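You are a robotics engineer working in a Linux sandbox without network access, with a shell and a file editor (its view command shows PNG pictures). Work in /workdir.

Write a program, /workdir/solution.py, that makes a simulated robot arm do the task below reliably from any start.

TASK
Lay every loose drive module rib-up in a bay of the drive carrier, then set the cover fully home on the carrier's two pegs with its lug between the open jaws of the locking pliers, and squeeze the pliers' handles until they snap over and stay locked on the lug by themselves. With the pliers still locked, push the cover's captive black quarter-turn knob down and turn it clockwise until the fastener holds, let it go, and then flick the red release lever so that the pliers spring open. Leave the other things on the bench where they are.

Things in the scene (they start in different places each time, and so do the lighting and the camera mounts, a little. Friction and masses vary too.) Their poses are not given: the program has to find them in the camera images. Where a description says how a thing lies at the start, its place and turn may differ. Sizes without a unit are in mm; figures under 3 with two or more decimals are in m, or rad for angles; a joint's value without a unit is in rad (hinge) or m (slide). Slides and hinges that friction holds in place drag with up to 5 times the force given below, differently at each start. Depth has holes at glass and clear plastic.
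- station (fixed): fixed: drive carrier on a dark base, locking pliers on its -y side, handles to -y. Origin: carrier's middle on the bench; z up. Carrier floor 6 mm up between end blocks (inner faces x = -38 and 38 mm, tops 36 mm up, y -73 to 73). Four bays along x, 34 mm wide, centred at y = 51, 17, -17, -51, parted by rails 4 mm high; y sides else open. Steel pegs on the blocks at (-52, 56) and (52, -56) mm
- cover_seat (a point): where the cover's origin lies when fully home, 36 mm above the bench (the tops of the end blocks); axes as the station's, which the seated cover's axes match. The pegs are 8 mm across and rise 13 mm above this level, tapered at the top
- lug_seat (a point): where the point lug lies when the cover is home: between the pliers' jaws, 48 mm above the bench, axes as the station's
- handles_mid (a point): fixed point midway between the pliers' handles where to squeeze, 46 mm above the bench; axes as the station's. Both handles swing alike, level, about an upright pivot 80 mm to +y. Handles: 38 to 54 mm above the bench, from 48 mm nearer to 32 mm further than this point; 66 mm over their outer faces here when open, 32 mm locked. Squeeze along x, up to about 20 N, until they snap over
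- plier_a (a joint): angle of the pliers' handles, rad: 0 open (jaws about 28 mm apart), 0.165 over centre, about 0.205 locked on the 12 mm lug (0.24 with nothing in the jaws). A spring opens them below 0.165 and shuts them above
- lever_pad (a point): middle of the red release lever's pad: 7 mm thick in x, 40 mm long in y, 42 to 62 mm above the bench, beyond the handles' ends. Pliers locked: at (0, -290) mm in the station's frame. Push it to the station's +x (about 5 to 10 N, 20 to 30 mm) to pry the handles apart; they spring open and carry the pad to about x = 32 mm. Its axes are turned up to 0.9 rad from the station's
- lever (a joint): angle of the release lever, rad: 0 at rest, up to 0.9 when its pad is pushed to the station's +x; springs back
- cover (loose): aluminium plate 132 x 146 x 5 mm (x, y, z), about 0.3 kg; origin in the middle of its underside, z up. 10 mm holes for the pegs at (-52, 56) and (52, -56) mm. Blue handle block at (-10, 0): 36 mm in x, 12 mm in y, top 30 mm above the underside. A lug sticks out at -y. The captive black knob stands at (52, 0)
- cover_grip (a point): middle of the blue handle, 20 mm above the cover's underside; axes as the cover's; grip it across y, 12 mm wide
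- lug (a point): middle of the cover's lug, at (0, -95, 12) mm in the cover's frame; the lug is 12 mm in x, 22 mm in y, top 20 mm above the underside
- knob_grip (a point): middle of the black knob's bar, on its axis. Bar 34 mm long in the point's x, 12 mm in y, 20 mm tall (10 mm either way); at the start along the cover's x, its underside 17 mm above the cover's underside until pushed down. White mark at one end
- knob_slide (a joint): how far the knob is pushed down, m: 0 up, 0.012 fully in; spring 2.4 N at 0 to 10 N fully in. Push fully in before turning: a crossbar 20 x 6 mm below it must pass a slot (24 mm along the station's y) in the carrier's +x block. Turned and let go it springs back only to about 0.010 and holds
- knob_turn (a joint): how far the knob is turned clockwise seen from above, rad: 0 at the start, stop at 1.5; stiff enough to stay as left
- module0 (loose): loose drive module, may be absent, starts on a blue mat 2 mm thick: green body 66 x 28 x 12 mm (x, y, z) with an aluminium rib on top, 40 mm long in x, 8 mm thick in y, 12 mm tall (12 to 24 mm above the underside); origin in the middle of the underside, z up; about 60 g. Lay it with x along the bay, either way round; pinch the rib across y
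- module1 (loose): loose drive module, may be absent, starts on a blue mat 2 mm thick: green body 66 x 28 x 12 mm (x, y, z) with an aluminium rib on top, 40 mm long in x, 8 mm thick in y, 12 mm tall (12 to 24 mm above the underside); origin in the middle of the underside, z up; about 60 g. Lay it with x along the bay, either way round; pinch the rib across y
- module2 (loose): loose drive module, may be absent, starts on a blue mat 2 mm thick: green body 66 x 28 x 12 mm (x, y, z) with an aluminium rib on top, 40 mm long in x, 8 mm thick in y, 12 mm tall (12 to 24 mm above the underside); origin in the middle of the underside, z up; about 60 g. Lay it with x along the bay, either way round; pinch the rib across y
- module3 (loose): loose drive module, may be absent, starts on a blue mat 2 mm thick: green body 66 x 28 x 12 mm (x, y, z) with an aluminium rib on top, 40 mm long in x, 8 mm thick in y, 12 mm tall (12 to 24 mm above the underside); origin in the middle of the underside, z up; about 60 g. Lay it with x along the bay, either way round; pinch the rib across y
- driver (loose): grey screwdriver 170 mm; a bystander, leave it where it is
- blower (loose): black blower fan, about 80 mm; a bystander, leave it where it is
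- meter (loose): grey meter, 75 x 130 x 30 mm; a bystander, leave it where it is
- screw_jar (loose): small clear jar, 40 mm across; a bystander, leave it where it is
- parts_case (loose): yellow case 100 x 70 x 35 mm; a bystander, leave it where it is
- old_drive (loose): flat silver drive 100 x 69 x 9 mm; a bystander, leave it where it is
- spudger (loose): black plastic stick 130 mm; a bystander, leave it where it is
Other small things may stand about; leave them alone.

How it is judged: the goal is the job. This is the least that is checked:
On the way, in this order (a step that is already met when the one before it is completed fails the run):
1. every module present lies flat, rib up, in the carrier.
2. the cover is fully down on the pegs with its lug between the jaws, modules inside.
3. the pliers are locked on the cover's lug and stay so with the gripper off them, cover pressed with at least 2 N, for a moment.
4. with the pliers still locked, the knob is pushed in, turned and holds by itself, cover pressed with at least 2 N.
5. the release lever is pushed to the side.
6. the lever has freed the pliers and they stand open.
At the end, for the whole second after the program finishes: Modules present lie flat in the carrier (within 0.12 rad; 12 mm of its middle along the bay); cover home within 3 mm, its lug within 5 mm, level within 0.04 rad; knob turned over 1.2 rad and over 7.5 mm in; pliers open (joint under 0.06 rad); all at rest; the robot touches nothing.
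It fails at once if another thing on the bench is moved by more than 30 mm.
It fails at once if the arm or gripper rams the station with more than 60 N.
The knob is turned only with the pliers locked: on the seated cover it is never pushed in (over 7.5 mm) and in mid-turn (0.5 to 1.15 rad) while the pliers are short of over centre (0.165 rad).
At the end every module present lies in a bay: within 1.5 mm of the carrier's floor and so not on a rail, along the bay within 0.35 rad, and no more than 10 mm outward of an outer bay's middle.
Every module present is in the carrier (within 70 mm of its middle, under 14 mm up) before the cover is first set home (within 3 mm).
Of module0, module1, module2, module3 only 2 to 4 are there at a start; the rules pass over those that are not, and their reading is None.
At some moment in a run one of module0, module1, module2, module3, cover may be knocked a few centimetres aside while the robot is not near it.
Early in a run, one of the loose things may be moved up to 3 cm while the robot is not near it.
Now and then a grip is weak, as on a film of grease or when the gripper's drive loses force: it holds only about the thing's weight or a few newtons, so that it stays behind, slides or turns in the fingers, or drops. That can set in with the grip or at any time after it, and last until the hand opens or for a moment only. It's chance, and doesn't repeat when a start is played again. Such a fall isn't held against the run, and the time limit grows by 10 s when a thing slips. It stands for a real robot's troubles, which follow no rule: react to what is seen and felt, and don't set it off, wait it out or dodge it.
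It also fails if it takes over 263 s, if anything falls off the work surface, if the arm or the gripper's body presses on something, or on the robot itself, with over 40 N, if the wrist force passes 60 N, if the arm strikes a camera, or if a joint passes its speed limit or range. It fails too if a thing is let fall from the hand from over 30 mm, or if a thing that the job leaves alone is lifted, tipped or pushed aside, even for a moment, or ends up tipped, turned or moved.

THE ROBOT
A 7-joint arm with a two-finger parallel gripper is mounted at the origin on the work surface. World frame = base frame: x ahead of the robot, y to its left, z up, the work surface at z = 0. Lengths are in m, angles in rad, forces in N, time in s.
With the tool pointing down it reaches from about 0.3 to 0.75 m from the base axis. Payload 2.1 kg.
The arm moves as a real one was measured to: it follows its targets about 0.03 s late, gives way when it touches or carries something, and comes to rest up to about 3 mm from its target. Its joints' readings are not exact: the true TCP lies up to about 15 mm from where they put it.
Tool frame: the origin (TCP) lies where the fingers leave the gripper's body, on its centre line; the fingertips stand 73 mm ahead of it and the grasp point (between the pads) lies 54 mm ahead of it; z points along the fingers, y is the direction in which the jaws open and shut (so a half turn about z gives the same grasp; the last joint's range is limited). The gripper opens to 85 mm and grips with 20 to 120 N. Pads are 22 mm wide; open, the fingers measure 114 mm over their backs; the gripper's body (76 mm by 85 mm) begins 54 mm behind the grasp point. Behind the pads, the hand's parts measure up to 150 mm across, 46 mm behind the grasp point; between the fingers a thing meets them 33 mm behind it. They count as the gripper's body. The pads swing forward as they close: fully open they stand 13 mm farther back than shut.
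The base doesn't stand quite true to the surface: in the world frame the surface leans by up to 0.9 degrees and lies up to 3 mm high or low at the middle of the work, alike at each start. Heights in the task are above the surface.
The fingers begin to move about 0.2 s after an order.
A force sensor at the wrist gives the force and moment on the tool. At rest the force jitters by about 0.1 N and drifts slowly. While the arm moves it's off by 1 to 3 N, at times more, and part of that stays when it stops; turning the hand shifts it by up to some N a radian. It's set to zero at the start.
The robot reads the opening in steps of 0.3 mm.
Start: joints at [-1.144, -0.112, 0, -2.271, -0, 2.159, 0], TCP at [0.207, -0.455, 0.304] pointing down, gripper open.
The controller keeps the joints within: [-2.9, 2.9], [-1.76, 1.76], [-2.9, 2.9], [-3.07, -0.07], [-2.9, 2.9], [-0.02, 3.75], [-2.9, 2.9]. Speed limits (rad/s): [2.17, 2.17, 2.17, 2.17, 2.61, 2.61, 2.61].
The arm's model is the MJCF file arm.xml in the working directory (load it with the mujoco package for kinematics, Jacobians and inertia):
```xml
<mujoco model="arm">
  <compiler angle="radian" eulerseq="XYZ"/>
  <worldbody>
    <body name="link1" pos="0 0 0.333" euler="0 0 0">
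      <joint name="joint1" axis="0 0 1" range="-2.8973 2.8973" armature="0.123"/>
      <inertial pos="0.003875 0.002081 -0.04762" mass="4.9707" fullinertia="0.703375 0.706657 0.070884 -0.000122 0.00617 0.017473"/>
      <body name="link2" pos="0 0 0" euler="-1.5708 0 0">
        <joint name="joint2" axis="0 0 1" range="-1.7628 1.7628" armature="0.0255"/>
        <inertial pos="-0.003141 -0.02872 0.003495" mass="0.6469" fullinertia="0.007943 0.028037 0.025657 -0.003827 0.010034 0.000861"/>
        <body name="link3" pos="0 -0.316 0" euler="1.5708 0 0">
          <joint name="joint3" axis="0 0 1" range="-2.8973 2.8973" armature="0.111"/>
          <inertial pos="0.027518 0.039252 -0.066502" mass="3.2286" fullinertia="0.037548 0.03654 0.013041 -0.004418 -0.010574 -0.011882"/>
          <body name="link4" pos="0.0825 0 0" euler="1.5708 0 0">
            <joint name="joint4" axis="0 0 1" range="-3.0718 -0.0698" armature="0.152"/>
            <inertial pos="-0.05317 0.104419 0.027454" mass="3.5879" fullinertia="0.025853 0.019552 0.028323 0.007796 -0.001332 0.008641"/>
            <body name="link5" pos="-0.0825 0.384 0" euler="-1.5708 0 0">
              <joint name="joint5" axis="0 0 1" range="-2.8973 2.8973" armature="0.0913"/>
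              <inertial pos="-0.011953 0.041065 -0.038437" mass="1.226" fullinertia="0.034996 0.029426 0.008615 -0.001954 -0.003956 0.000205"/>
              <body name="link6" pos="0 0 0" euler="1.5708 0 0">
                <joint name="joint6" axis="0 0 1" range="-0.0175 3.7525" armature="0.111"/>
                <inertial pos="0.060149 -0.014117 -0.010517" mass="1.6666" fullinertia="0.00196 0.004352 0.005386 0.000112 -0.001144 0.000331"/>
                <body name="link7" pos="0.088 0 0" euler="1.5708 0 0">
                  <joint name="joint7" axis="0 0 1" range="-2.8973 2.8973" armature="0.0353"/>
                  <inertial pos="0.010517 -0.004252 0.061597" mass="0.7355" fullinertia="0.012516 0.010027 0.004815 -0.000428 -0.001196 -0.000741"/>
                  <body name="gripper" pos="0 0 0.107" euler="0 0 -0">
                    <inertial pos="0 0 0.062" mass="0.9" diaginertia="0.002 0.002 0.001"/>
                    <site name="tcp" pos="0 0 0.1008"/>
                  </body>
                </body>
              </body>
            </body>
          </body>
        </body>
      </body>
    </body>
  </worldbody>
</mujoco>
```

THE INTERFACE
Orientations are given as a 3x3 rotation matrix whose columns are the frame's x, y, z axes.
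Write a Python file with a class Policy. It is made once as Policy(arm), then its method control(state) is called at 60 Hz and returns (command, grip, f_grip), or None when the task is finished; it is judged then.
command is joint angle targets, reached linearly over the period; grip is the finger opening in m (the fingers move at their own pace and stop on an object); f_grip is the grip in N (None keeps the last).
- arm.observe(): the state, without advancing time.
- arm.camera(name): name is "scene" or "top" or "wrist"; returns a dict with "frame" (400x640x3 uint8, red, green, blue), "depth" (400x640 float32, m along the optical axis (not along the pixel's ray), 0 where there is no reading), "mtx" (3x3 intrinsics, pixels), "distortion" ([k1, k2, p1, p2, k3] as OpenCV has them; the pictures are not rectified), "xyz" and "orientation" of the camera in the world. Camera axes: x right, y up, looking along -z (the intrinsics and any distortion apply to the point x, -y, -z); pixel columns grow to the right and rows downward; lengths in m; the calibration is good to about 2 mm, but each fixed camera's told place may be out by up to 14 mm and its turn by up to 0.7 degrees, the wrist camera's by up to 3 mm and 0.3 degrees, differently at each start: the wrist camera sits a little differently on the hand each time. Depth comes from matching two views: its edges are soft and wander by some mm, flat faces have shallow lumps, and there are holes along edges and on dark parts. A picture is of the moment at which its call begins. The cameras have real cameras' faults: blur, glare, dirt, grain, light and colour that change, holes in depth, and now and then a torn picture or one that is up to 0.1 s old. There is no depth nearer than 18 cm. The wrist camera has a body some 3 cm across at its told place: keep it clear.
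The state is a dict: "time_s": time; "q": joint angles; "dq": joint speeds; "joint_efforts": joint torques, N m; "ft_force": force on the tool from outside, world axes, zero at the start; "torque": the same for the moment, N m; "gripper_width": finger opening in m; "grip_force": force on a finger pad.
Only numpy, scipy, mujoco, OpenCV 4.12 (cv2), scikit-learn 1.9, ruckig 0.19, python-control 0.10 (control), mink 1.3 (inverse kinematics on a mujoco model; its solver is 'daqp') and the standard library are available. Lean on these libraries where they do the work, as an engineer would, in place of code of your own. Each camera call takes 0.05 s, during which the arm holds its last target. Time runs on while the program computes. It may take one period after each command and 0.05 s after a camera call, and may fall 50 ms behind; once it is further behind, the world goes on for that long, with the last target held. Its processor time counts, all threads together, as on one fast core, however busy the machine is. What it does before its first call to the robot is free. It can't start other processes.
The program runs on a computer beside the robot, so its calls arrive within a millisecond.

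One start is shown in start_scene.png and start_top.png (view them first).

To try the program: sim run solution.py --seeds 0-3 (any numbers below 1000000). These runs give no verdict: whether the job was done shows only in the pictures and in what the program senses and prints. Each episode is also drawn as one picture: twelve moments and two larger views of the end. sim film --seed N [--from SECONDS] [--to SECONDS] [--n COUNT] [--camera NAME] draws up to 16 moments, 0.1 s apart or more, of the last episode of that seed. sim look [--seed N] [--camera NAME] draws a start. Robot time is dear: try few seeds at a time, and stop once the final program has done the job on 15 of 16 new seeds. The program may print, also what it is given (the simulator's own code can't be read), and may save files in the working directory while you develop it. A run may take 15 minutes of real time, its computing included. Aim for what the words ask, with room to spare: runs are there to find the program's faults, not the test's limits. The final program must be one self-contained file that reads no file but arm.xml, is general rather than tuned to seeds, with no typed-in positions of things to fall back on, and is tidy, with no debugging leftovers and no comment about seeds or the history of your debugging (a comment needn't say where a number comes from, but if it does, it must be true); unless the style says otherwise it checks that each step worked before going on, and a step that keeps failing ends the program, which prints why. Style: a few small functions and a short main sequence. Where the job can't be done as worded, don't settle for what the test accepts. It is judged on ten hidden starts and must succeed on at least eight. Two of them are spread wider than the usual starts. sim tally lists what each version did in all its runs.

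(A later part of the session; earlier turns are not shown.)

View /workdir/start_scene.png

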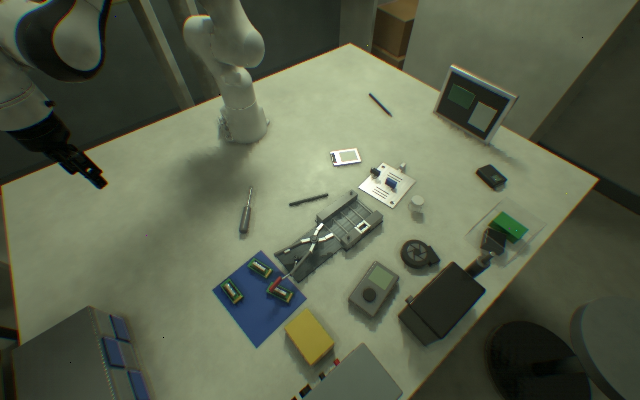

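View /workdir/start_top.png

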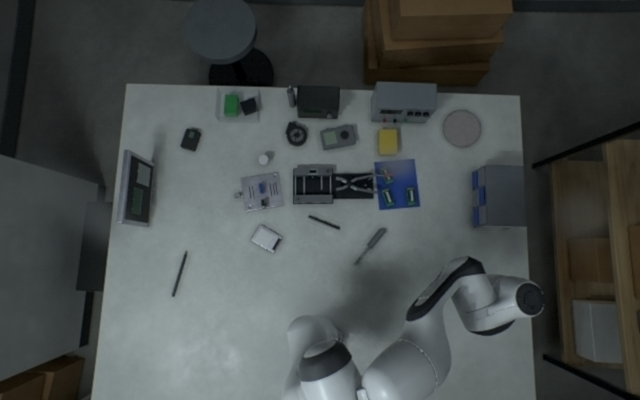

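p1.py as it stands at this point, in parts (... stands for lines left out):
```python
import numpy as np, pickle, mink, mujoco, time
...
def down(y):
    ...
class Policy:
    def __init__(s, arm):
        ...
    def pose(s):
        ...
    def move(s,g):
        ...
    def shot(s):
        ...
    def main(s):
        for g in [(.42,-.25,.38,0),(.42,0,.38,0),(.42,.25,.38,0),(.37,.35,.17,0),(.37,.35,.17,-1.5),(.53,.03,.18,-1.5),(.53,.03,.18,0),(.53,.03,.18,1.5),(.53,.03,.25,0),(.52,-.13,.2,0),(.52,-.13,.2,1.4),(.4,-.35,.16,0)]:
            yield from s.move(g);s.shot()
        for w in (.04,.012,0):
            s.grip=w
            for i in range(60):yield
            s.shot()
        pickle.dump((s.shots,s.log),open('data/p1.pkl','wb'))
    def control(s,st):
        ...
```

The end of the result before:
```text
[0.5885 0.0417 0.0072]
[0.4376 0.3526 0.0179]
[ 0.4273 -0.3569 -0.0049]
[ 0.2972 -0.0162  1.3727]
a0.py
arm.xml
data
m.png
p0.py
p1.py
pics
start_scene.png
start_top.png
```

```bash
cd /workdir; sed -i 's/(.37,.35/(.43,.35/g; s/(.53,.03/(.58,.04/g; s/(.52,-.13/(.56,-.13/g; s/(.4,-.35/(.42,-.35/' p1.py; sim run p1.py --seeds 0
cat > util.py <<'E'
import pickle,numpy as np,cv2
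np.set_printoptions(precision=4,suppress=True,linewidth=160)
def cloud(c):
    uv=np.mgrid[:400,:640][::-1].reshape(2,-1).T.astype(np.float32)
    n=cv2.undistortPoints(uv[:,None],c['mtx'],c['distortion']).reshape(400,640,2)
    r=np.dstack([n[...,0],-n[...,1],-np.ones((400,640))])
    return (r*c['depth'][...,None])@c['orientation'].T+c['xyz']
def hmap(c):
    P=cloud(c);Q=P[c['depth']>0][::20];Q=Q[abs(Q[:,2])<.04];A=np.c_[Q[:,:2],np.ones(len(Q))];k=np.array([0,0,np.median(Q[:,2])])
    for t in(.01,.005,.003,.002,.001,.001):
        m=abs(A@k-Q[:,2])<t;k=np.linalg.lstsq(A[m],Q[m,2])[0]
    print(k,(A@k).mean(),m.mean())
    h=P[...,2]-P[...,:2]@k[:2]-k[2]
    z=cv2.applyColorMap(np.clip((h+.005)/.07*255,0,255).astype(np.uint8),cv2.COLORMAP_TURBO);z[c['depth']==0]=0
    return z
E
python -c "
from util import *
S,L=pickle.load(open('data/p1.pkl','rb'))
r=[np.hstack([c['frame'][...,::-1],hmap(c)]) for c in S]
for i in range(4):cv2.imwrite(f'm{i}.png',np.vstack(r[4*i:4*i+4]))"
```

```text
seed 0: ran (31.65 s)
  peaks (forces smoothed over 0.04 s; joint_speed as a share of its limit): {'wrist_N': 2.5, 'joint_speed': 0.6}
  printed:
    [ 0.42 -0.25  0.38  0.  ] [-0.6  0.2 -0.8 -0.9] [-2.  -0.5 -0.2]
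    [0.42 0.   0.38 0.  ] [ 0.5 -0.3 -0.8  0. ] [-2.1 -0.7 -0.2]
    [0.42 0.25 0.38 0.  ] [-0.1 -0.2 -1.   0.5] [-2.  -0.7 -0.1]
    [0.43 0.35 0.17 0.  ] [-0.2 -0.1 -0.6  2.2] [-1.9 -0.6 -0.1]
    [ 0.43  0.35  0.17 -1.5 ] [ 0.1 -0.4 -0.6  1.7] [ 0.6 -0.3  0.2]
    [ 0.58  0.04  0.18 -1.5 ] [-0.4  0.2 -0.3  0.3] [ 0.6 -0.1  0.1]
    [0.58 0.04 0.18 0.  ] [-0.8  0.1 -0.5 -0.2] [-1.9 -0.7 -0. ]
    [0.58 0.04 0.18 1.5 ] [-0.8  0.1 -0.5  0.1] [-1.6 -3.4 -0.1]
    [0.58 0.04 0.25 0.  ] [-0.1 -0.5 -1.3  2. ] [-1.9 -0.7 -0.1]
    [ 0.56 -0.13  0.2   0.  ] [-0.7  0.5 -0.5  2.4] [-1.9 -0.5  0.1]
    [ 0.56 -0.13  0.2   1.4 ] [-0.7  0.4 -0.5  0.1] [-1.7 -3.1 -0.1]
    [ 0.42 -0.35  0.16  0.  ] [-0.9  1.  -0.1  2.5] [-2.1 -0.7  0. ]
seed 0 drawn, picture: /workdir/pics/film_2_0.png
1 run
[-0.0216  0.0261  0.0035] -0.011536480470782567 0.5285295076622106
[-0.0287  0.0136  0.0028] -0.009466844354230083 0.5266724967205947
[-0.0285  0.0011  0.0053] -0.007100129343576571 0.5678540209790209
[-0.0267 -0.0028  0.0089] -0.0032278226680589727 0.6392081736909323
[-0.0309 -0.0011  0.01  ] -0.0046705522438344246 0.6592608886933568
[-0.0318  0.0054  0.0109] -0.008335087558915544 0.32632814166844465
[-0.028   0.0123  0.0078] -0.0070161803030874235 0.5001099626127117
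[-0.0261  0.0169  0.0063] -0.0076233872660345 0.5015790046825657
[-0.0283  0.0133  0.0072] -0.008076713882626253 0.5657894736842105
[-0.0261  0.0197  0.0072] -0.009004085833834751 0.5214757709251101
[-0.0237  0.0238  0.0062] -0.00956120383261097 0.636259977194983
[-0.0182  0.0278  0.0062] -0.009991517464937864 0.5226747847994961
[-0.0185  0.0281  0.0064] -0.009761167097925757 0.5329224781057411
[-0.0189  0.0279  0.0065] -0.009828355090107358 0.528397673188789
[-0.0189  0.028   0.0065] -0.009940155523961727 0.5396049684381999
```

View /workdir/m0.png

View /workdir/m1.png

View /workdir/m2.png

View /workdir/m3.png

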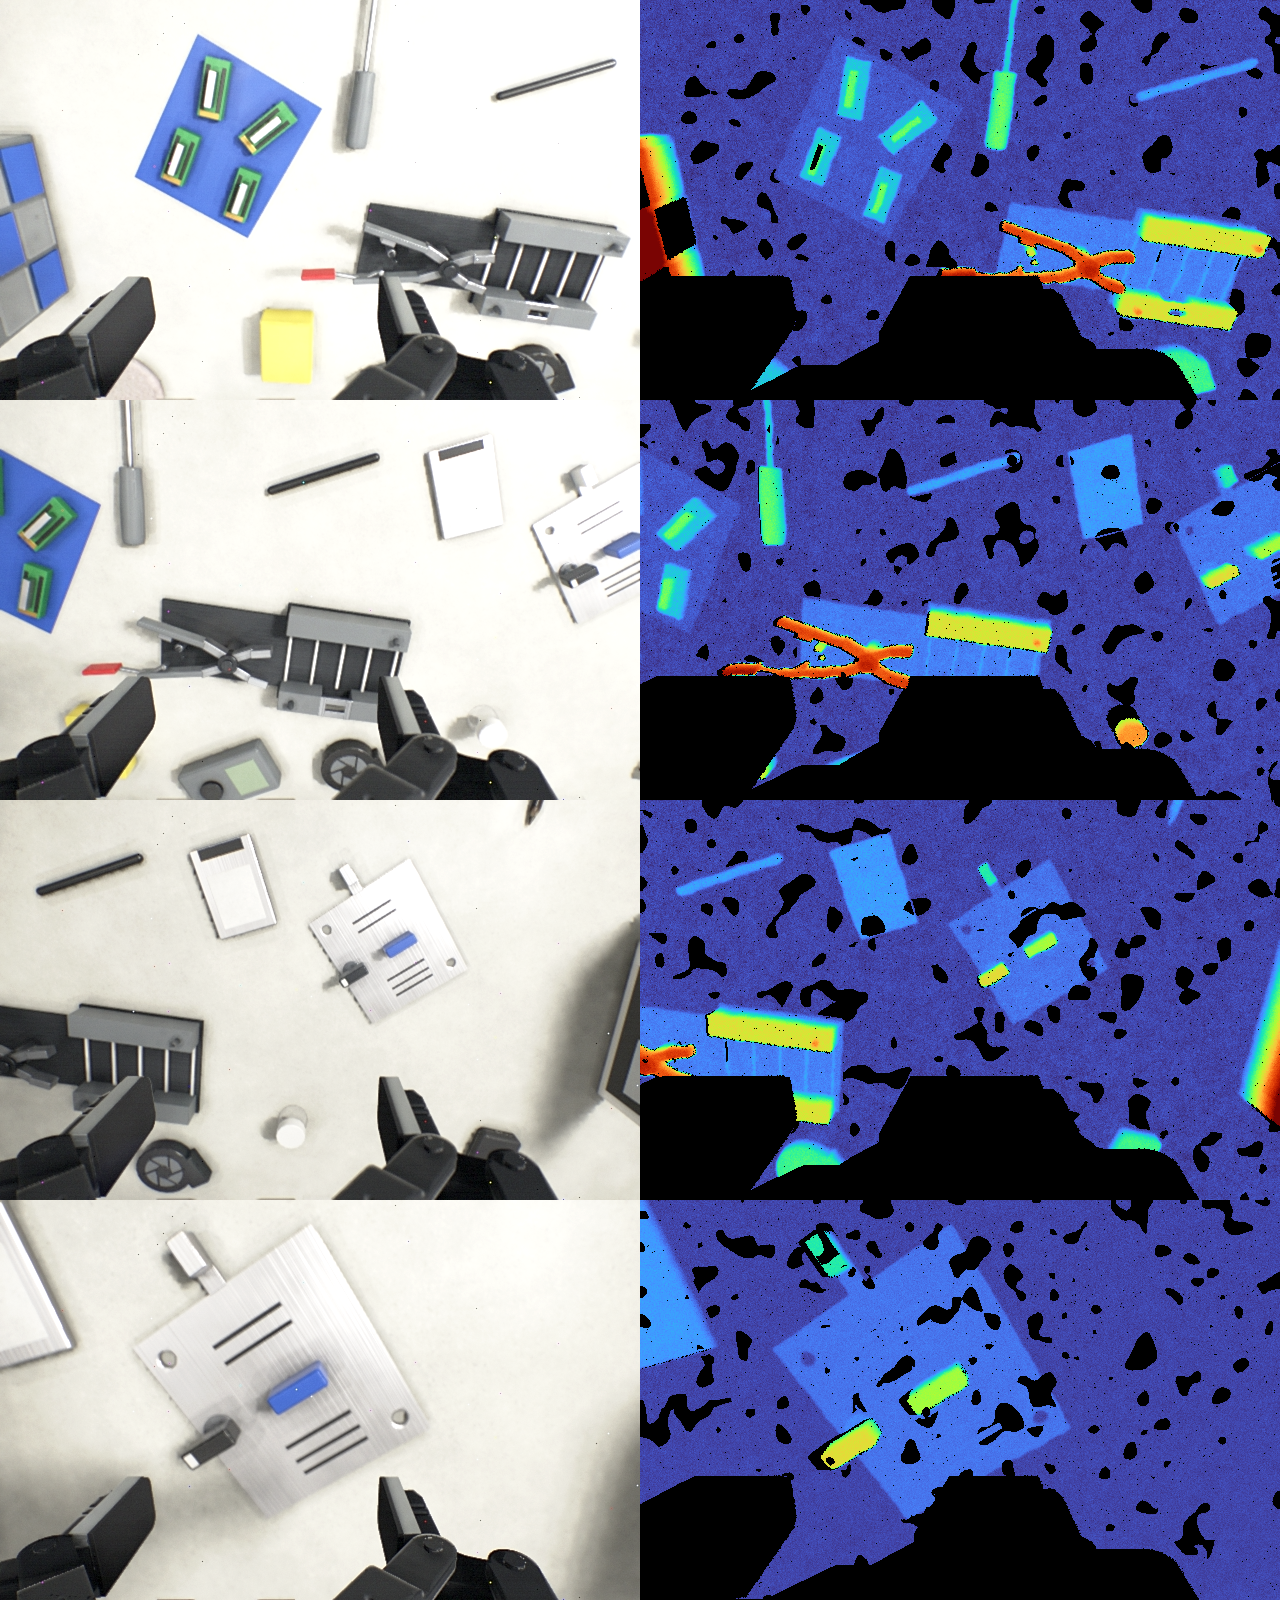

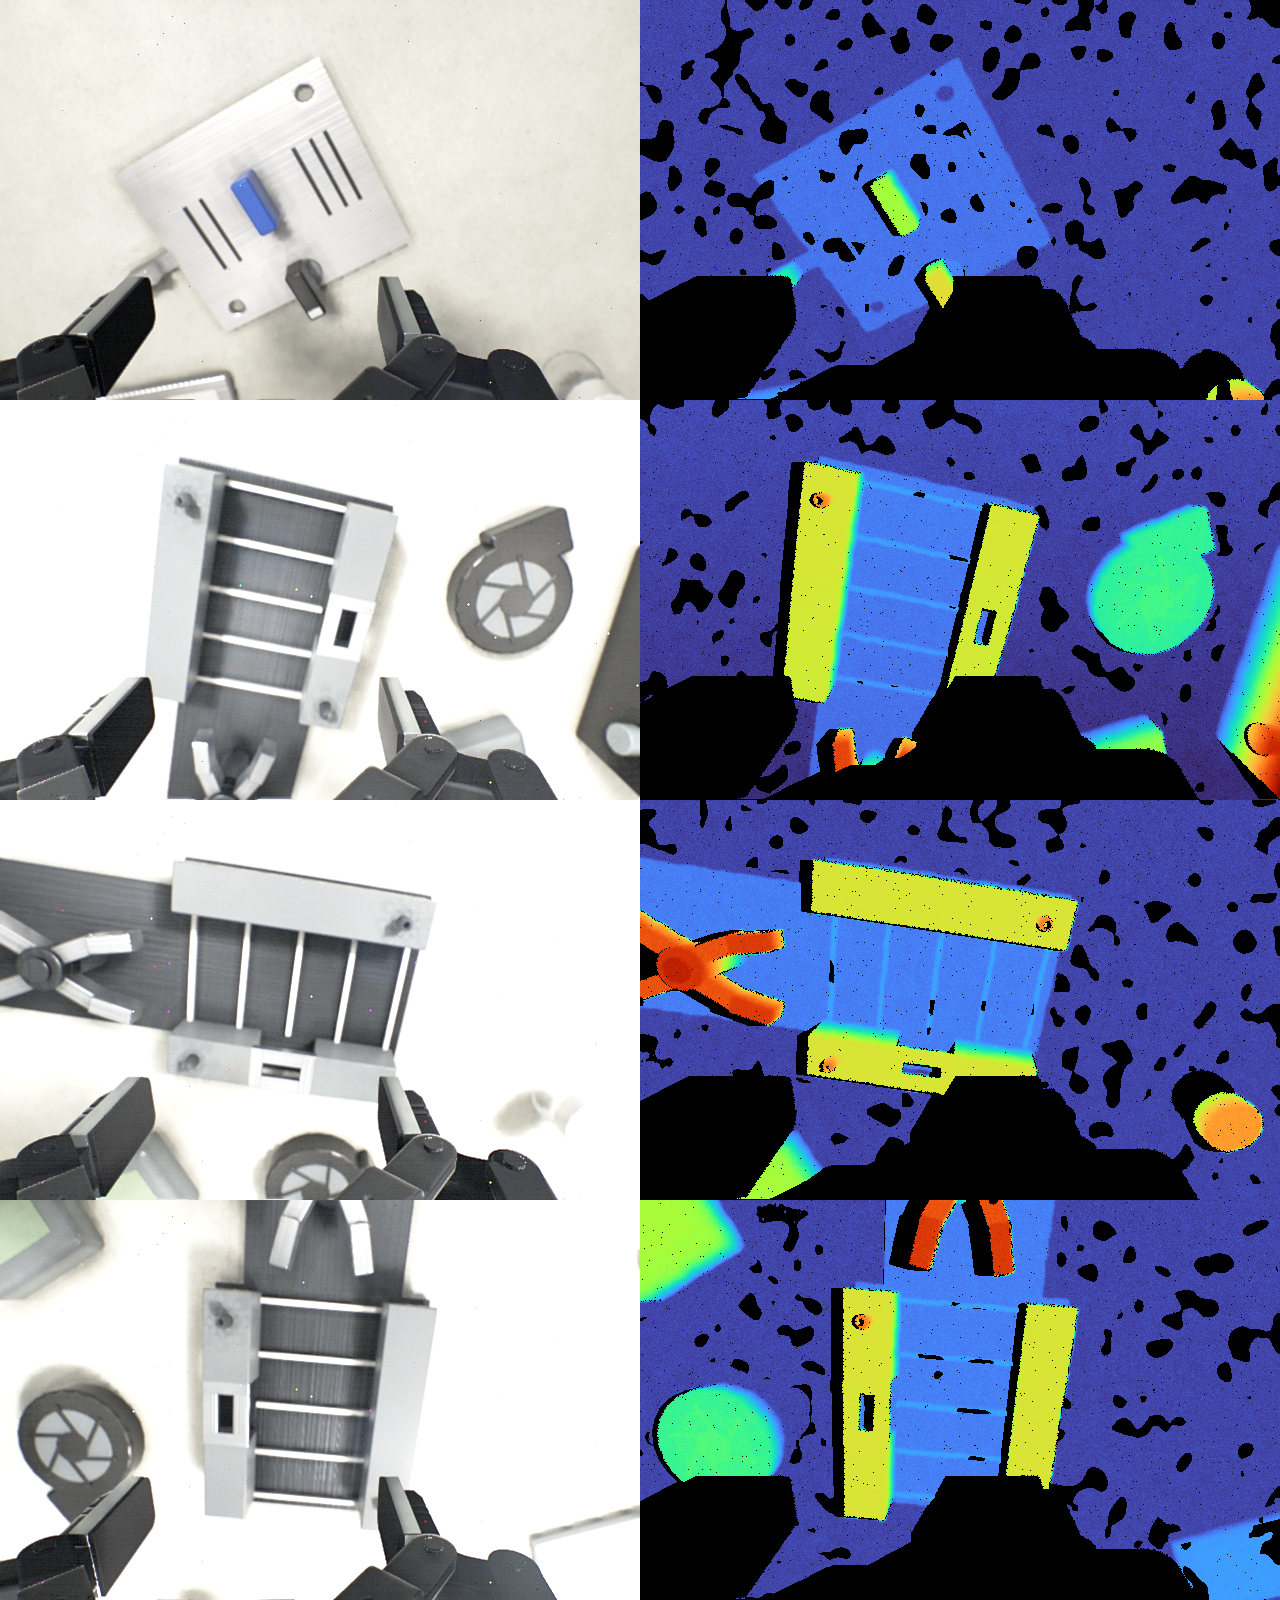

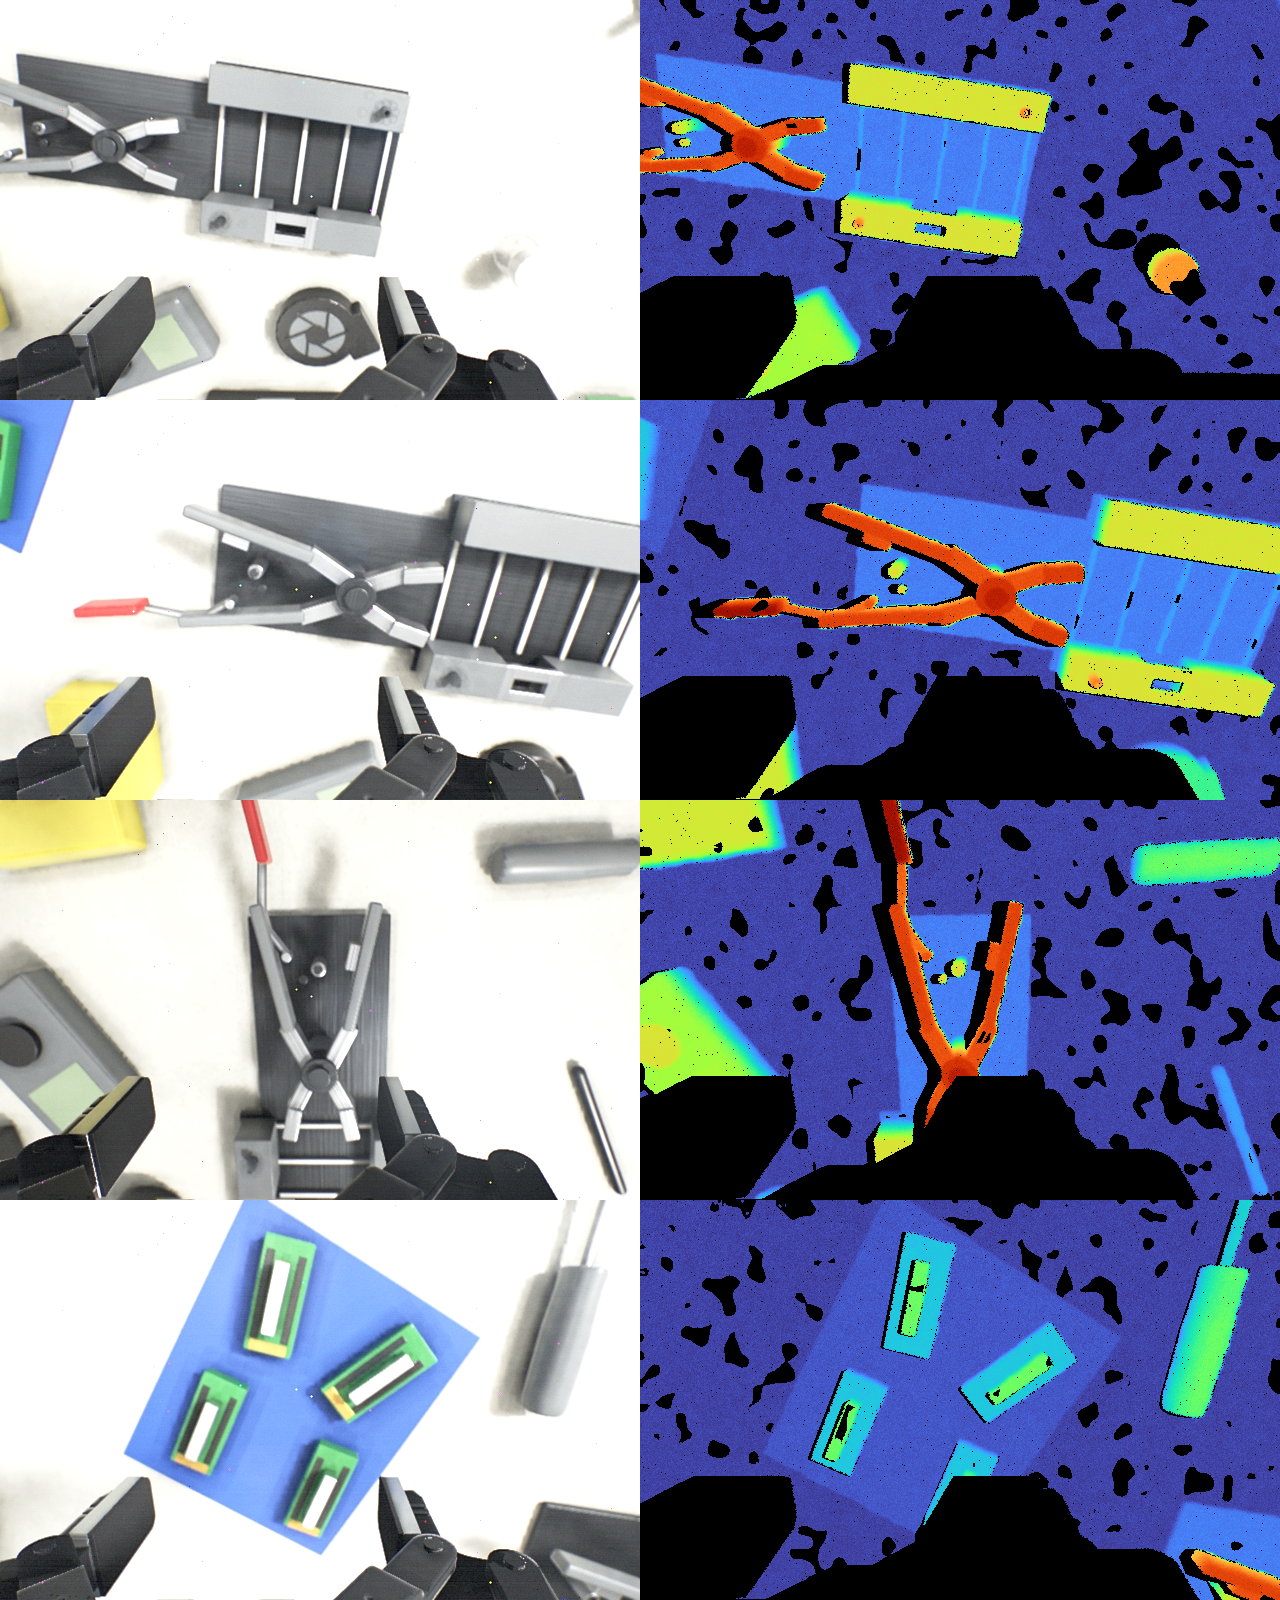

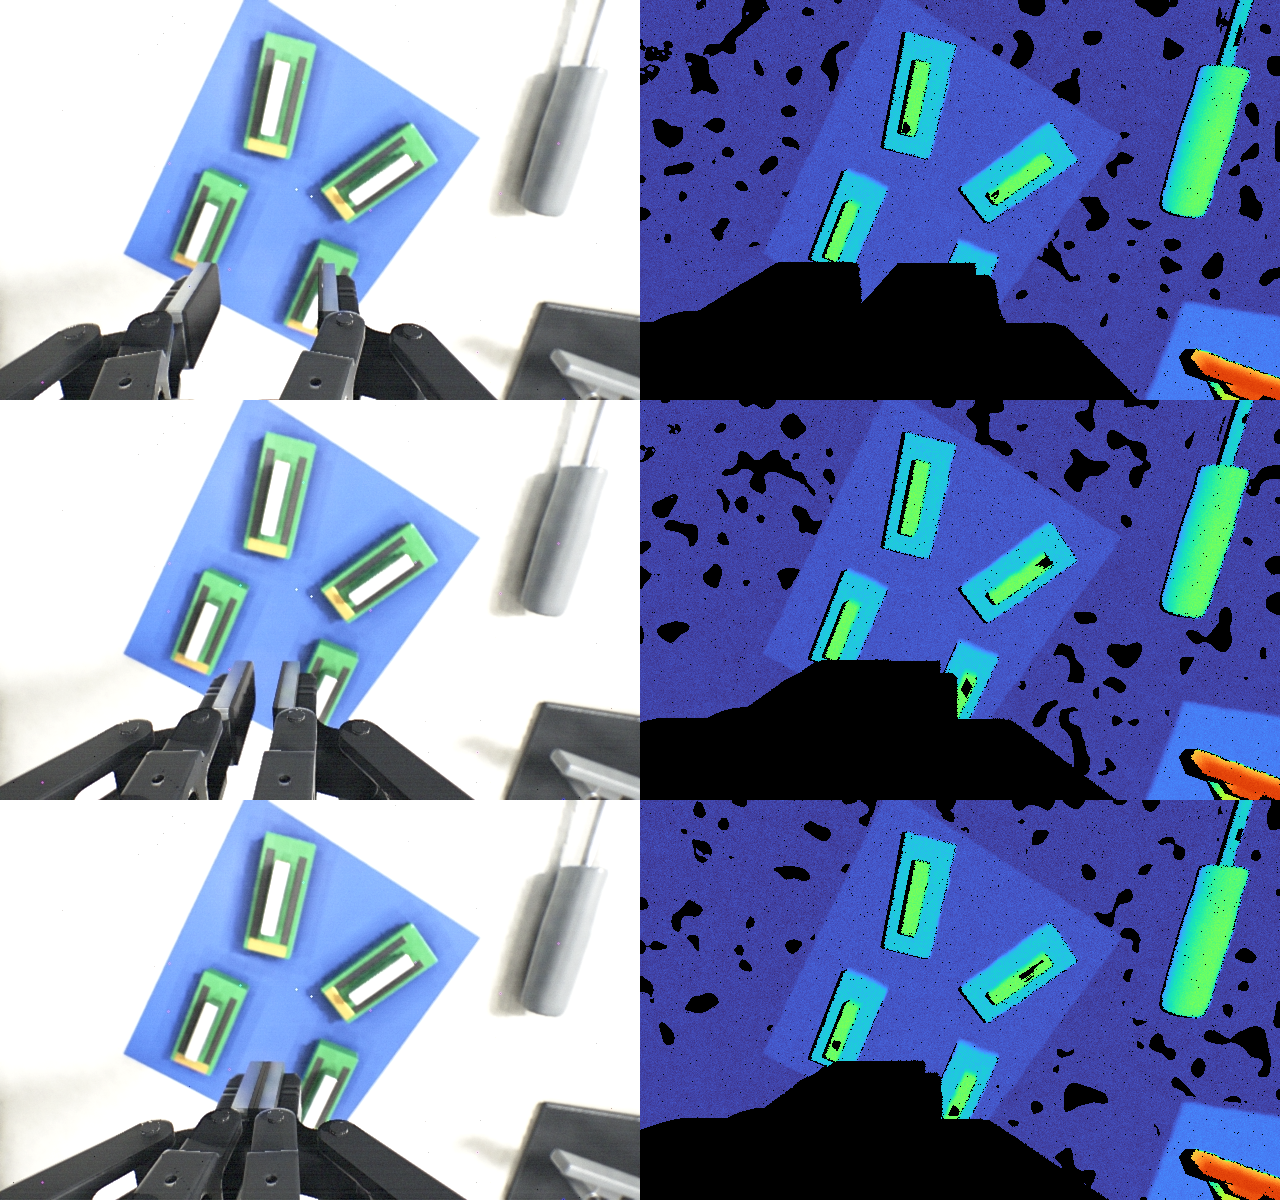

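```bash
cd /workdir; cat > a1.py <<'E'
from util import *
import mujoco,time
from scipy.optimize import least_squares
from scipy.spatial.transform import Rotation as Ro
S,L=pickle.load(open('data/p1.pkl','rb'))
m=mujoco.MjModel.from_xml_path('arm.xml');D=mujoco.MjData(m)
def fk(q):
    D.qpos[:]=q;mujoco.mj_kinematics(m,D);T=np.eye(4);T[:3,3]=D.site_xpos[0];T[:3,:3]=D.site_xmat[0].reshape(3,3);return T
def level(c):
    P=cloud(c);Q=P[c['depth']>0][::20];Q=Q[abs(Q[:,2])<.04];A=np.c_[Q[:,:2],np.ones(len(Q))]
    rng=np.random.default_rng(0);i=rng.integers(len(Q),size=(200,3));K=(np.linalg.pinv(A[i])@Q[i][...,2:])[...,0]
    k=K[(abs(K@A.T-Q[:,2])<.001).sum(1).argmax()]
    for t in(.001,.001,.001):
        g=abs(A@k-Q[:,2])<t;k=np.linalg.lstsq(A[g],Q[g,2])[0]
    R=Ro.from_rotvec([-k[1],k[0],0]).as_matrix();o=np.r_[c['xyz'][:2],k@np.r_[c['xyz'][:2],1]]
    d=dict(c);d['orientation']=R@c['orientation'];d['xyz']=R@(c['xyz']-o)+o*[1,1,0];return d
def rot(a):return np.array([[np.cos(a),-np.sin(a)],[np.sin(a),np.cos(a)]])
ST=np.array([(-52,0,28,146,36),(52,0,28,146,36),(0,0,132,146,6)])/1e3
CV=np.array([(0,0,132,146,5),(-10,0,36,12,30),(52,0,34,12,37),(0,-95,12,22,20)])/1e3
def fit(c,M,p):
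    P=cloud(c)[c['depth']>0]
    def res(p,P):
        l=(P[:,:2]-p[:2])@rot(p[2]);d=np.concatenate([abs(l[:,None]-M[:,:2])-M[:,2:4]/2,(P[:,2:]-M[:,4])[...,None]],2)
        return np.minimum(d.max(2).min(1),P[:,2])
    for s,st in((.01,15),(.003,9),(.001,1)):
        l=(P[:,:2]-p[:2])@rot(p[2]);Q=P[(abs(l)<np.array([.07,.078])+2*s).all(1)][::st]
        p=least_squares(res,p,args=(Q,),loss='cauchy',f_scale=s,x_scale=[1,1,15]).x
    return p
def ortho(c,p,z,x0=-.09,x1=.09,y0=-.11,y1=.09,r=.0003):
    g=np.stack(np.meshgrid(np.arange(x0,x1,r),np.arange(y1,y0,-r)),-1);W=np.dstack([g@rot(p[2]).T+p[:2],np.full(g.shape[:2],z)])
    C=((W-c['xyz'])@c['orientation'])*[1,-1,-1];uv=cv2.projectPoints(C.reshape(-1,3),np.zeros(3),np.zeros(3),c['mtx'],c['distortion'])[0].reshape(g.shape).astype('f4')
    return cv2.remap(c['frame'][...,::-1].copy(),uv,None,cv2.INTER_CUBIC),lambda x,y:(int(round((x-x0)/r)),int(round((y1-y)/r)))
if __name__=='__main__':
  for c in S[:4]:
    T=fk(c['q']);print(T[:3,:3].T@(c['xyz']-T[:3,3]))
  obs=[];ims=[]
  Lv=[level(c) for c in S[:12]]
  for i,M,p,j in [(i,ST,[.585,.04,-.13],0) for i in(0,5,6,7,8,9)]+[(i,CV,[.435,.35,-1.05],1) for i in(2,3,4)]:
    p=fit(Lv[i],M,np.array(p));print(i,p);obs.append((i,j,p))
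    im,f=ortho(Lv[i],p,M[0,4])
    for b in M[M[:,4]==M[0,4]]:cv2.rectangle(im,f(*(b[:2]-b[2:4]/2)),f(*(b[:2]+b[2:4]/2)),(0,0,255))
    for s in(1,-1):cv2.circle(im,f(s*.052,-s*.056),15,(0,0,255))
    ims.append(im)
  cv2.imwrite('m.png',np.vstack([np.hstack(ims[1:4]),np.hstack([ims[4]]+ims[7:9])]))
  def tf(v):
    T=np.eye(4);T[:3,:3]=Ro.from_rotvec(v[3:]).as_matrix();T[:3,3]=v[:3];return T
  def camT(c):
    T=np.eye(4);T[:3,:3]=c['orientation'];T[:3,3]=c['xyz'];return T
  mount=np.linalg.inv(fk(S[0]['q']))@camT(S[0])
  def res(x,show=0):
    E=[tf(np.r_[0,0,x[13:16],0])@fk(c['q']+x[:7])@mount@tf(x[7:13])@np.diag([1+x[16]]*3+[1])@np.linalg.inv(camT(c)) for c in Lv]
    a=np.array([np.r_[e[:2,2],(e@np.r_[c['goal'][:2],0,1])[2]] for e,c in zip(E,Lv)])
    b=np.array([np.r_[(E[i]@np.r_[p[:2],0,1])[:2],p[2]+E[i][1,0]]-x[17+3*j:20+3*j] for i,j,p in obs])
    if show:print(a*1e3,b*1e3,sep='\n')
    return np.r_[(a/[.001,.001,.0003]).ravel(),(b/[.0004,.0004,.004]).ravel(),x[:17]/np.r_[[.01]*7,[.002]*3,[.003]*3,.01,.01,.01,.005]]
  r=least_squares(res,np.zeros(23));print(r.x,r.cost);res(r.x,1);print(np.sqrt(np.diag(np.linalg.inv(r.jac.T@r.jac))))
E
python a1.py
```

View /workdir/m.png

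```text
[-0.0753 -0.0234 -0.0698]
[-0.0753 -0.0234 -0.0698]
[-0.0753 -0.0234 -0.0698]
[-0.0753 -0.0234 -0.0698]
0 [ 0.5687  0.0536 -0.1553]
5 [ 0.565   0.0438 -0.1532]
6 [ 0.5657  0.0427 -0.1549]
7 [ 0.5619  0.0367 -0.1521]
8 [ 0.5646  0.044  -0.1513]
9 [ 0.5676  0.0481 -0.1536]
2 [ 0.4143  0.3517 -1.0007]
3 [ 0.4181  0.3498 -1.0081]
4 [ 0.4171  0.3472 -1.0075]
[-0.     -0.0061 -0.0038  0.0141 -0.0082  0.0048 -0.001  -0.0027 -0.0013 -0.0007  0.001  -0.0028 -0.0012 -0.0053 -0.0108 -0.0042 -0.0065  0.578   0.0377
 -0.1509  0.4295  0.3522 -1.0029] 121.58493224063297
[[ 0.6638  0.3305  0.1864]
 [ 0.9625  0.6724 -0.0882]
 [-0.0506 -0.613   0.294 ]
 [-0.1824 -0.3537 -0.0703]
 [ 0.2243 -0.2939 -0.2011]
 [ 0.1489  0.5341 -0.0485]
 [-0.5554 -0.105   0.0202]
 [-0.5772 -0.1541 -0.0659]
 [-0.482   0.1453  0.3089]
 [-0.1215  0.2306  0.0227]
 [-0.1927 -0.3481 -0.0702]
 [ 0.5268  0.3525 -0.2832]]
[[-0.53    0.5601 -4.1801]
 [-1.7087  1.9311  0.949 ]
 [ 1.3927 -0.0019 -0.7021]
 [-1.3185 -3.682   1.9472]
 [ 0.8568  0.6781  1.7898]
 [ 1.3077  0.5146  0.1962]
 [ 0.3755  0.0676  2.6329]
 [ 1.5743  0.823  -1.6059]
 [-1.9498 -0.8906 -1.0269]]
[0.0099 0.0026 0.0011 0.0045 0.0005 0.0031 0.0032 0.0003 0.0006 0.0019 0.0004 0.0009 0.0027 0.0022 0.0004 0.0008 0.0024 0.0012 0.0058 0.0101 0.0036 0.0043
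 0.0103]
```

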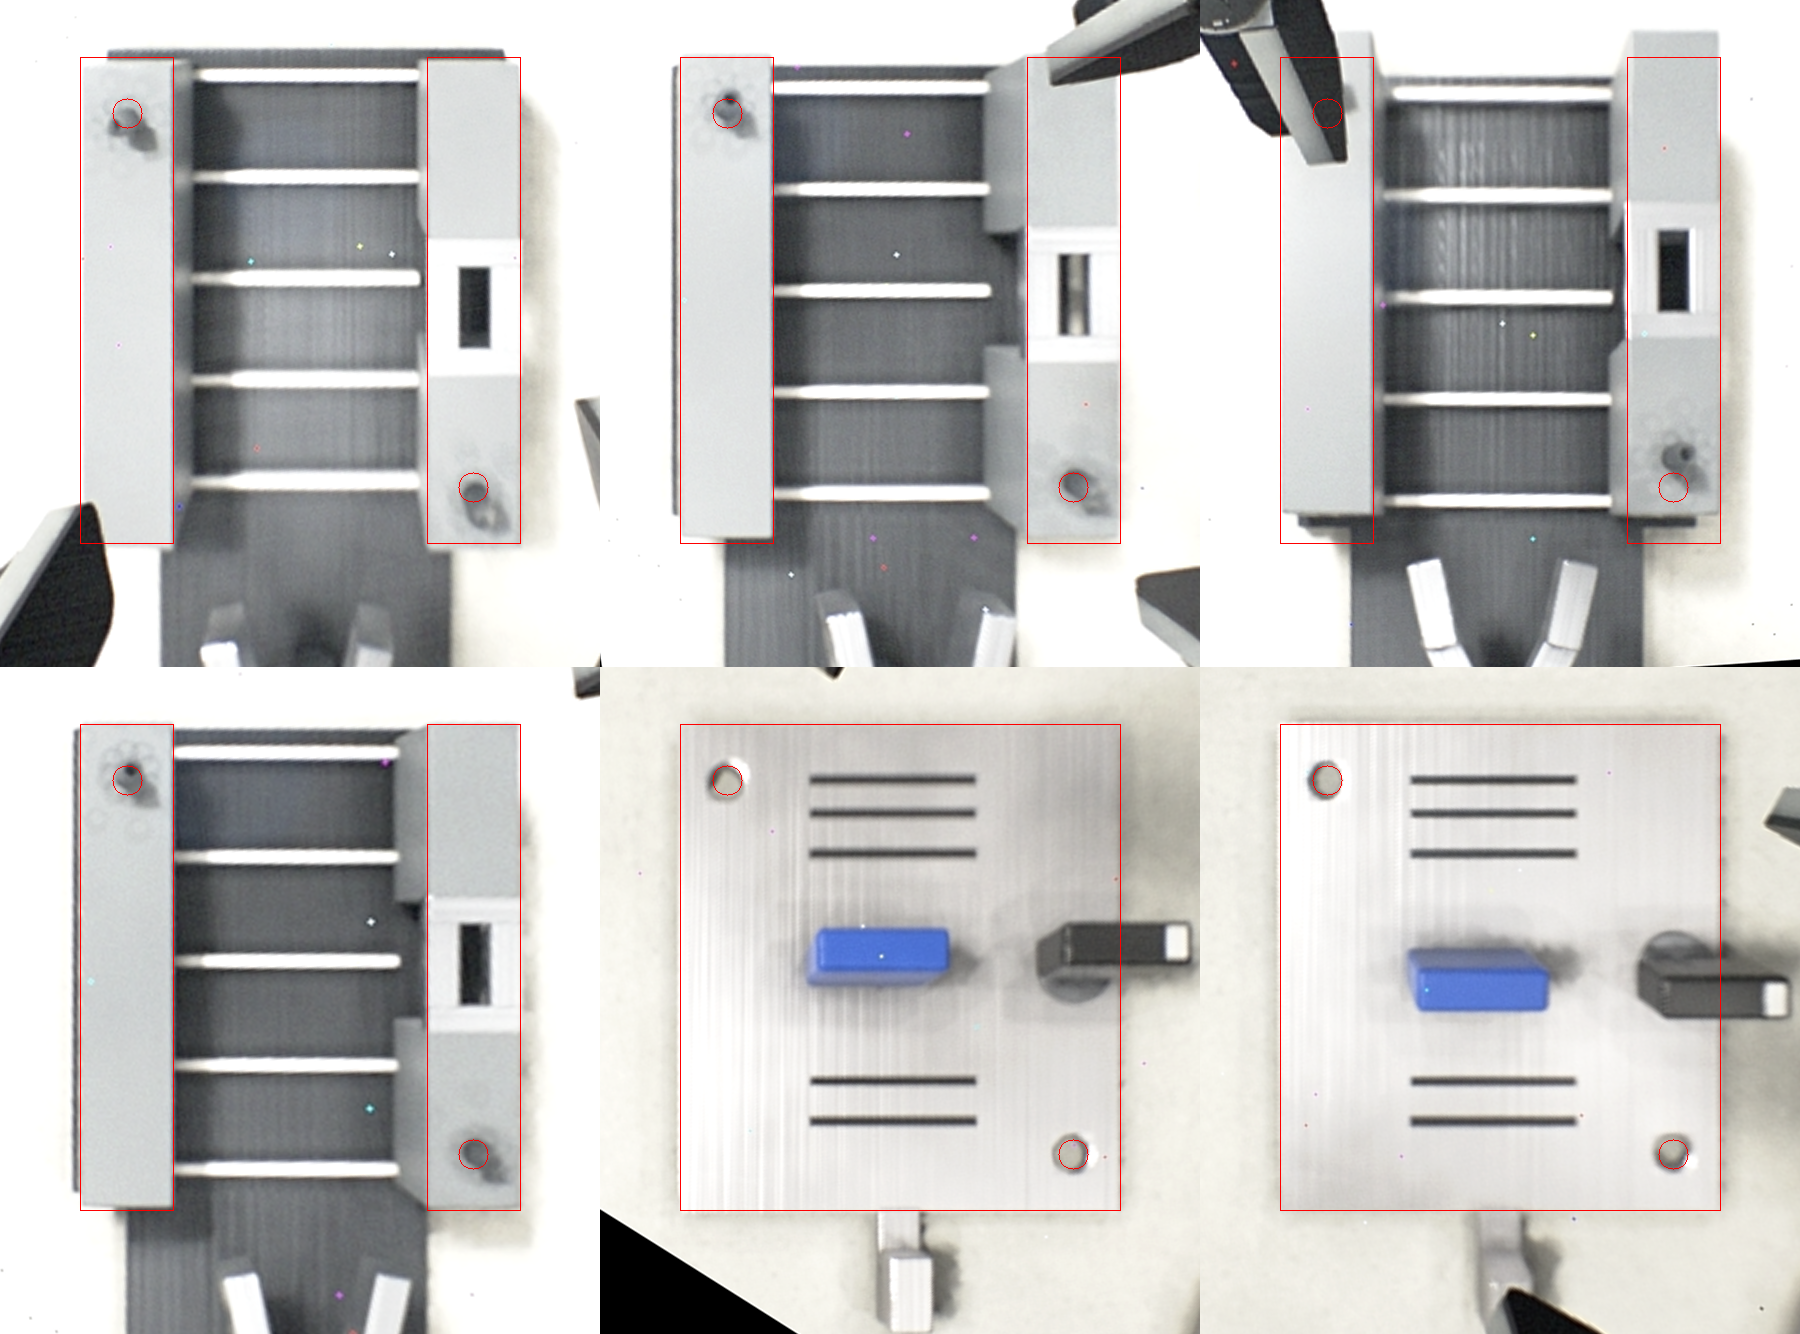

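```bash
cd /workdir; python - <<'E'
s=open('a1.py').read()
s=s.replace("(0,0,132,146,6)])","(0,0,132,146,6),(0,-150,100,160,6)])")
s=s.replace("    P=cloud(c)[c['depth']>0]\n","    P=cloud(c)[c['depth']>0];P=P[P[:,2]<.039]\n")
s=s.replace("def ortho(","""from scipy.optimize import minimize
from scipy.ndimage import map_coordinates
RA=np.array([(x,y,10) for x in range(-20,31,2) for y in(-68,-34,0,34,68)])/1e3
VE=np.array([(x,y,5) for x in np.arange(-26.5,23,1) for y in(56,46,34,-34,-46)])/1e3
def marks(c,K,sg,p,free):
    g=np.log(c['frame'].mean(2)+10);g=sg*(cv2.GaussianBlur(g,None,1.5)-cv2.GaussianBlur(g,None,6))
    def P(d):d=d*free;return np.r_[p[:2]+rot(p[2])@d[:2]/1e3,p[2]+d[2]/60]
    def f(d):
        q=P(d);W=np.c_[K[:,:2]@rot(q[2]).T+q[:2],K[:,2]];C=((W-c['xyz'])@c['orientation'])*[1,-1,-1]
        uv=cv2.projectPoints(C,np.zeros(3),np.zeros(3),c['mtx'],c['distortion'])[0][:,0]
        return -map_coordinates(g,uv.T[::-1],order=1).mean()
    r=minimize(f,np.zeros(3),method='Nelder-Mead',options=dict(initial_simplex=np.r_[np.zeros((1,3)),np.eye(3)],xatol=.02));print('   d',r.x*free,r.fun);return P(r.x)
def ortho(""")
s=s.replace("print(i,p);obs","print(i,p);p=marks(Lv[i],*((VE,-1,p,np.ones(3)) if j else (RA,1,p,np.r_[0,1,1])));obs")
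s=s.replace("  def tf(v)","""  ims=[]
  for i,z in((9,.006),(9,.054),(0,.006),(0,.054)):
    im,f=ortho(Lv[i],[o[2] for o in obs if o[0]==i][0],z,-.08,.08,-.33,.09,.0004)
    for y in np.arange(-.3,.09,.05):cv2.line(im,f(-.08,y),f(.08,y),(0,0,255))
    for x in (-.05,0,.05):cv2.line(im,f(x,-.4),f(x,.1),(0,0,255))
    ims.append(im)
  cv2.imwrite('m.png',np.hstack(ims))
  def tf(v)""")
open('a1.py','w').write(s)
E
python a1.py
```

View /workdir/m.png

```text
[-0.0753 -0.0234 -0.0698]
[-0.0753 -0.0234 -0.0698]
[-0.0753 -0.0234 -0.0698]
[-0.0753 -0.0234 -0.0698]
0 [ 0.5687  0.0538 -0.1556]
   d [-0.      0.3034  0.0185] -0.5322139733406175
5 [ 0.5652  0.0446 -0.1531]
   d [ 0.     -2.6566 -0.3155] -0.3291426304943967
6 [ 0.5663  0.0463 -0.1544]
   d [ 0.     -1.856   0.0025] -0.4567229164926609
7 [ 0.5632  0.0452 -0.1551]
   d [ 0.      0.3277 -0.046 ] -0.4420757730560874
8 [ 0.5651  0.0473 -0.1511]
   d [ 0.     -2.2292 -0.1122] -0.5204935184255117
9 [ 0.5677  0.0484 -0.1538]
   d [ 0.      0.0147 -0.1342] -0.4960441445827678
2 [ 0.4143  0.3517 -1.0009]
   d [ 0.2543 -0.2323 -0.1635] -0.1996572229437956
3 [ 0.4181  0.3498 -1.0081]
   d [-0.1977  0.0473  0.0992] -0.44710031232686803
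4 [ 0.4171  0.3472 -1.0075]
   d [-0.0632  0.0075 -0.0024] -0.4506535990489804
[ 0.      0.0002 -0.0038  0.0127 -0.0078  0.0119 -0.001  -0.0016  0.0013  0.0004  0.0011 -0.0029 -0.0012 -0.0012 -0.011  -0.0049 -0.0028  0.5767  0.0404
 -0.1532  0.4281  0.354  -1.0036] 6.593712059510978
[[ 0.4477 -0.1731 -0.0743]
 [ 1.0471  0.4516  0.0183]
 [ 0.138  -0.4304 -0.0773]
 [-0.0781  0.0345  0.0061]
 [ 0.12    0.0414 -0.0279]
 [ 0.0495  0.4353  0.033 ]
 [-0.4582 -0.1676  0.0158]
 [-0.5335 -0.0272  0.0406]
 [-0.3839  0.0672  0.014 ]
 [-0.1238 -0.0174  0.0045]
 [-0.2431 -0.434   0.0278]
 [ 0.306  -0.0687  0.0204]]
[[-0.0549  0.0322 -1.9974]
 [-0.066   0.1192 -2.1785]
 [ 0.1282  0.0472  1.8152]
 [-0.0676 -0.1003  0.2917]
 [-0.0403  0.1257  2.194 ]
 [ 0.1007 -0.2241 -0.125 ]
 [ 0.0173  0.0652  0.257 ]
 [ 0.0162  0.058   0.4314]
 [-0.0335 -0.1232 -0.6884]]
[0.01   0.0026 0.0011 0.0045 0.0005 0.0031 0.0032 0.0003 0.0006 0.0019 0.0004 0.0009 0.0027 0.0022 0.0004 0.0008 0.0024 0.0012 0.0058 0.0103 0.0037 0.0044
 0.0104]
```

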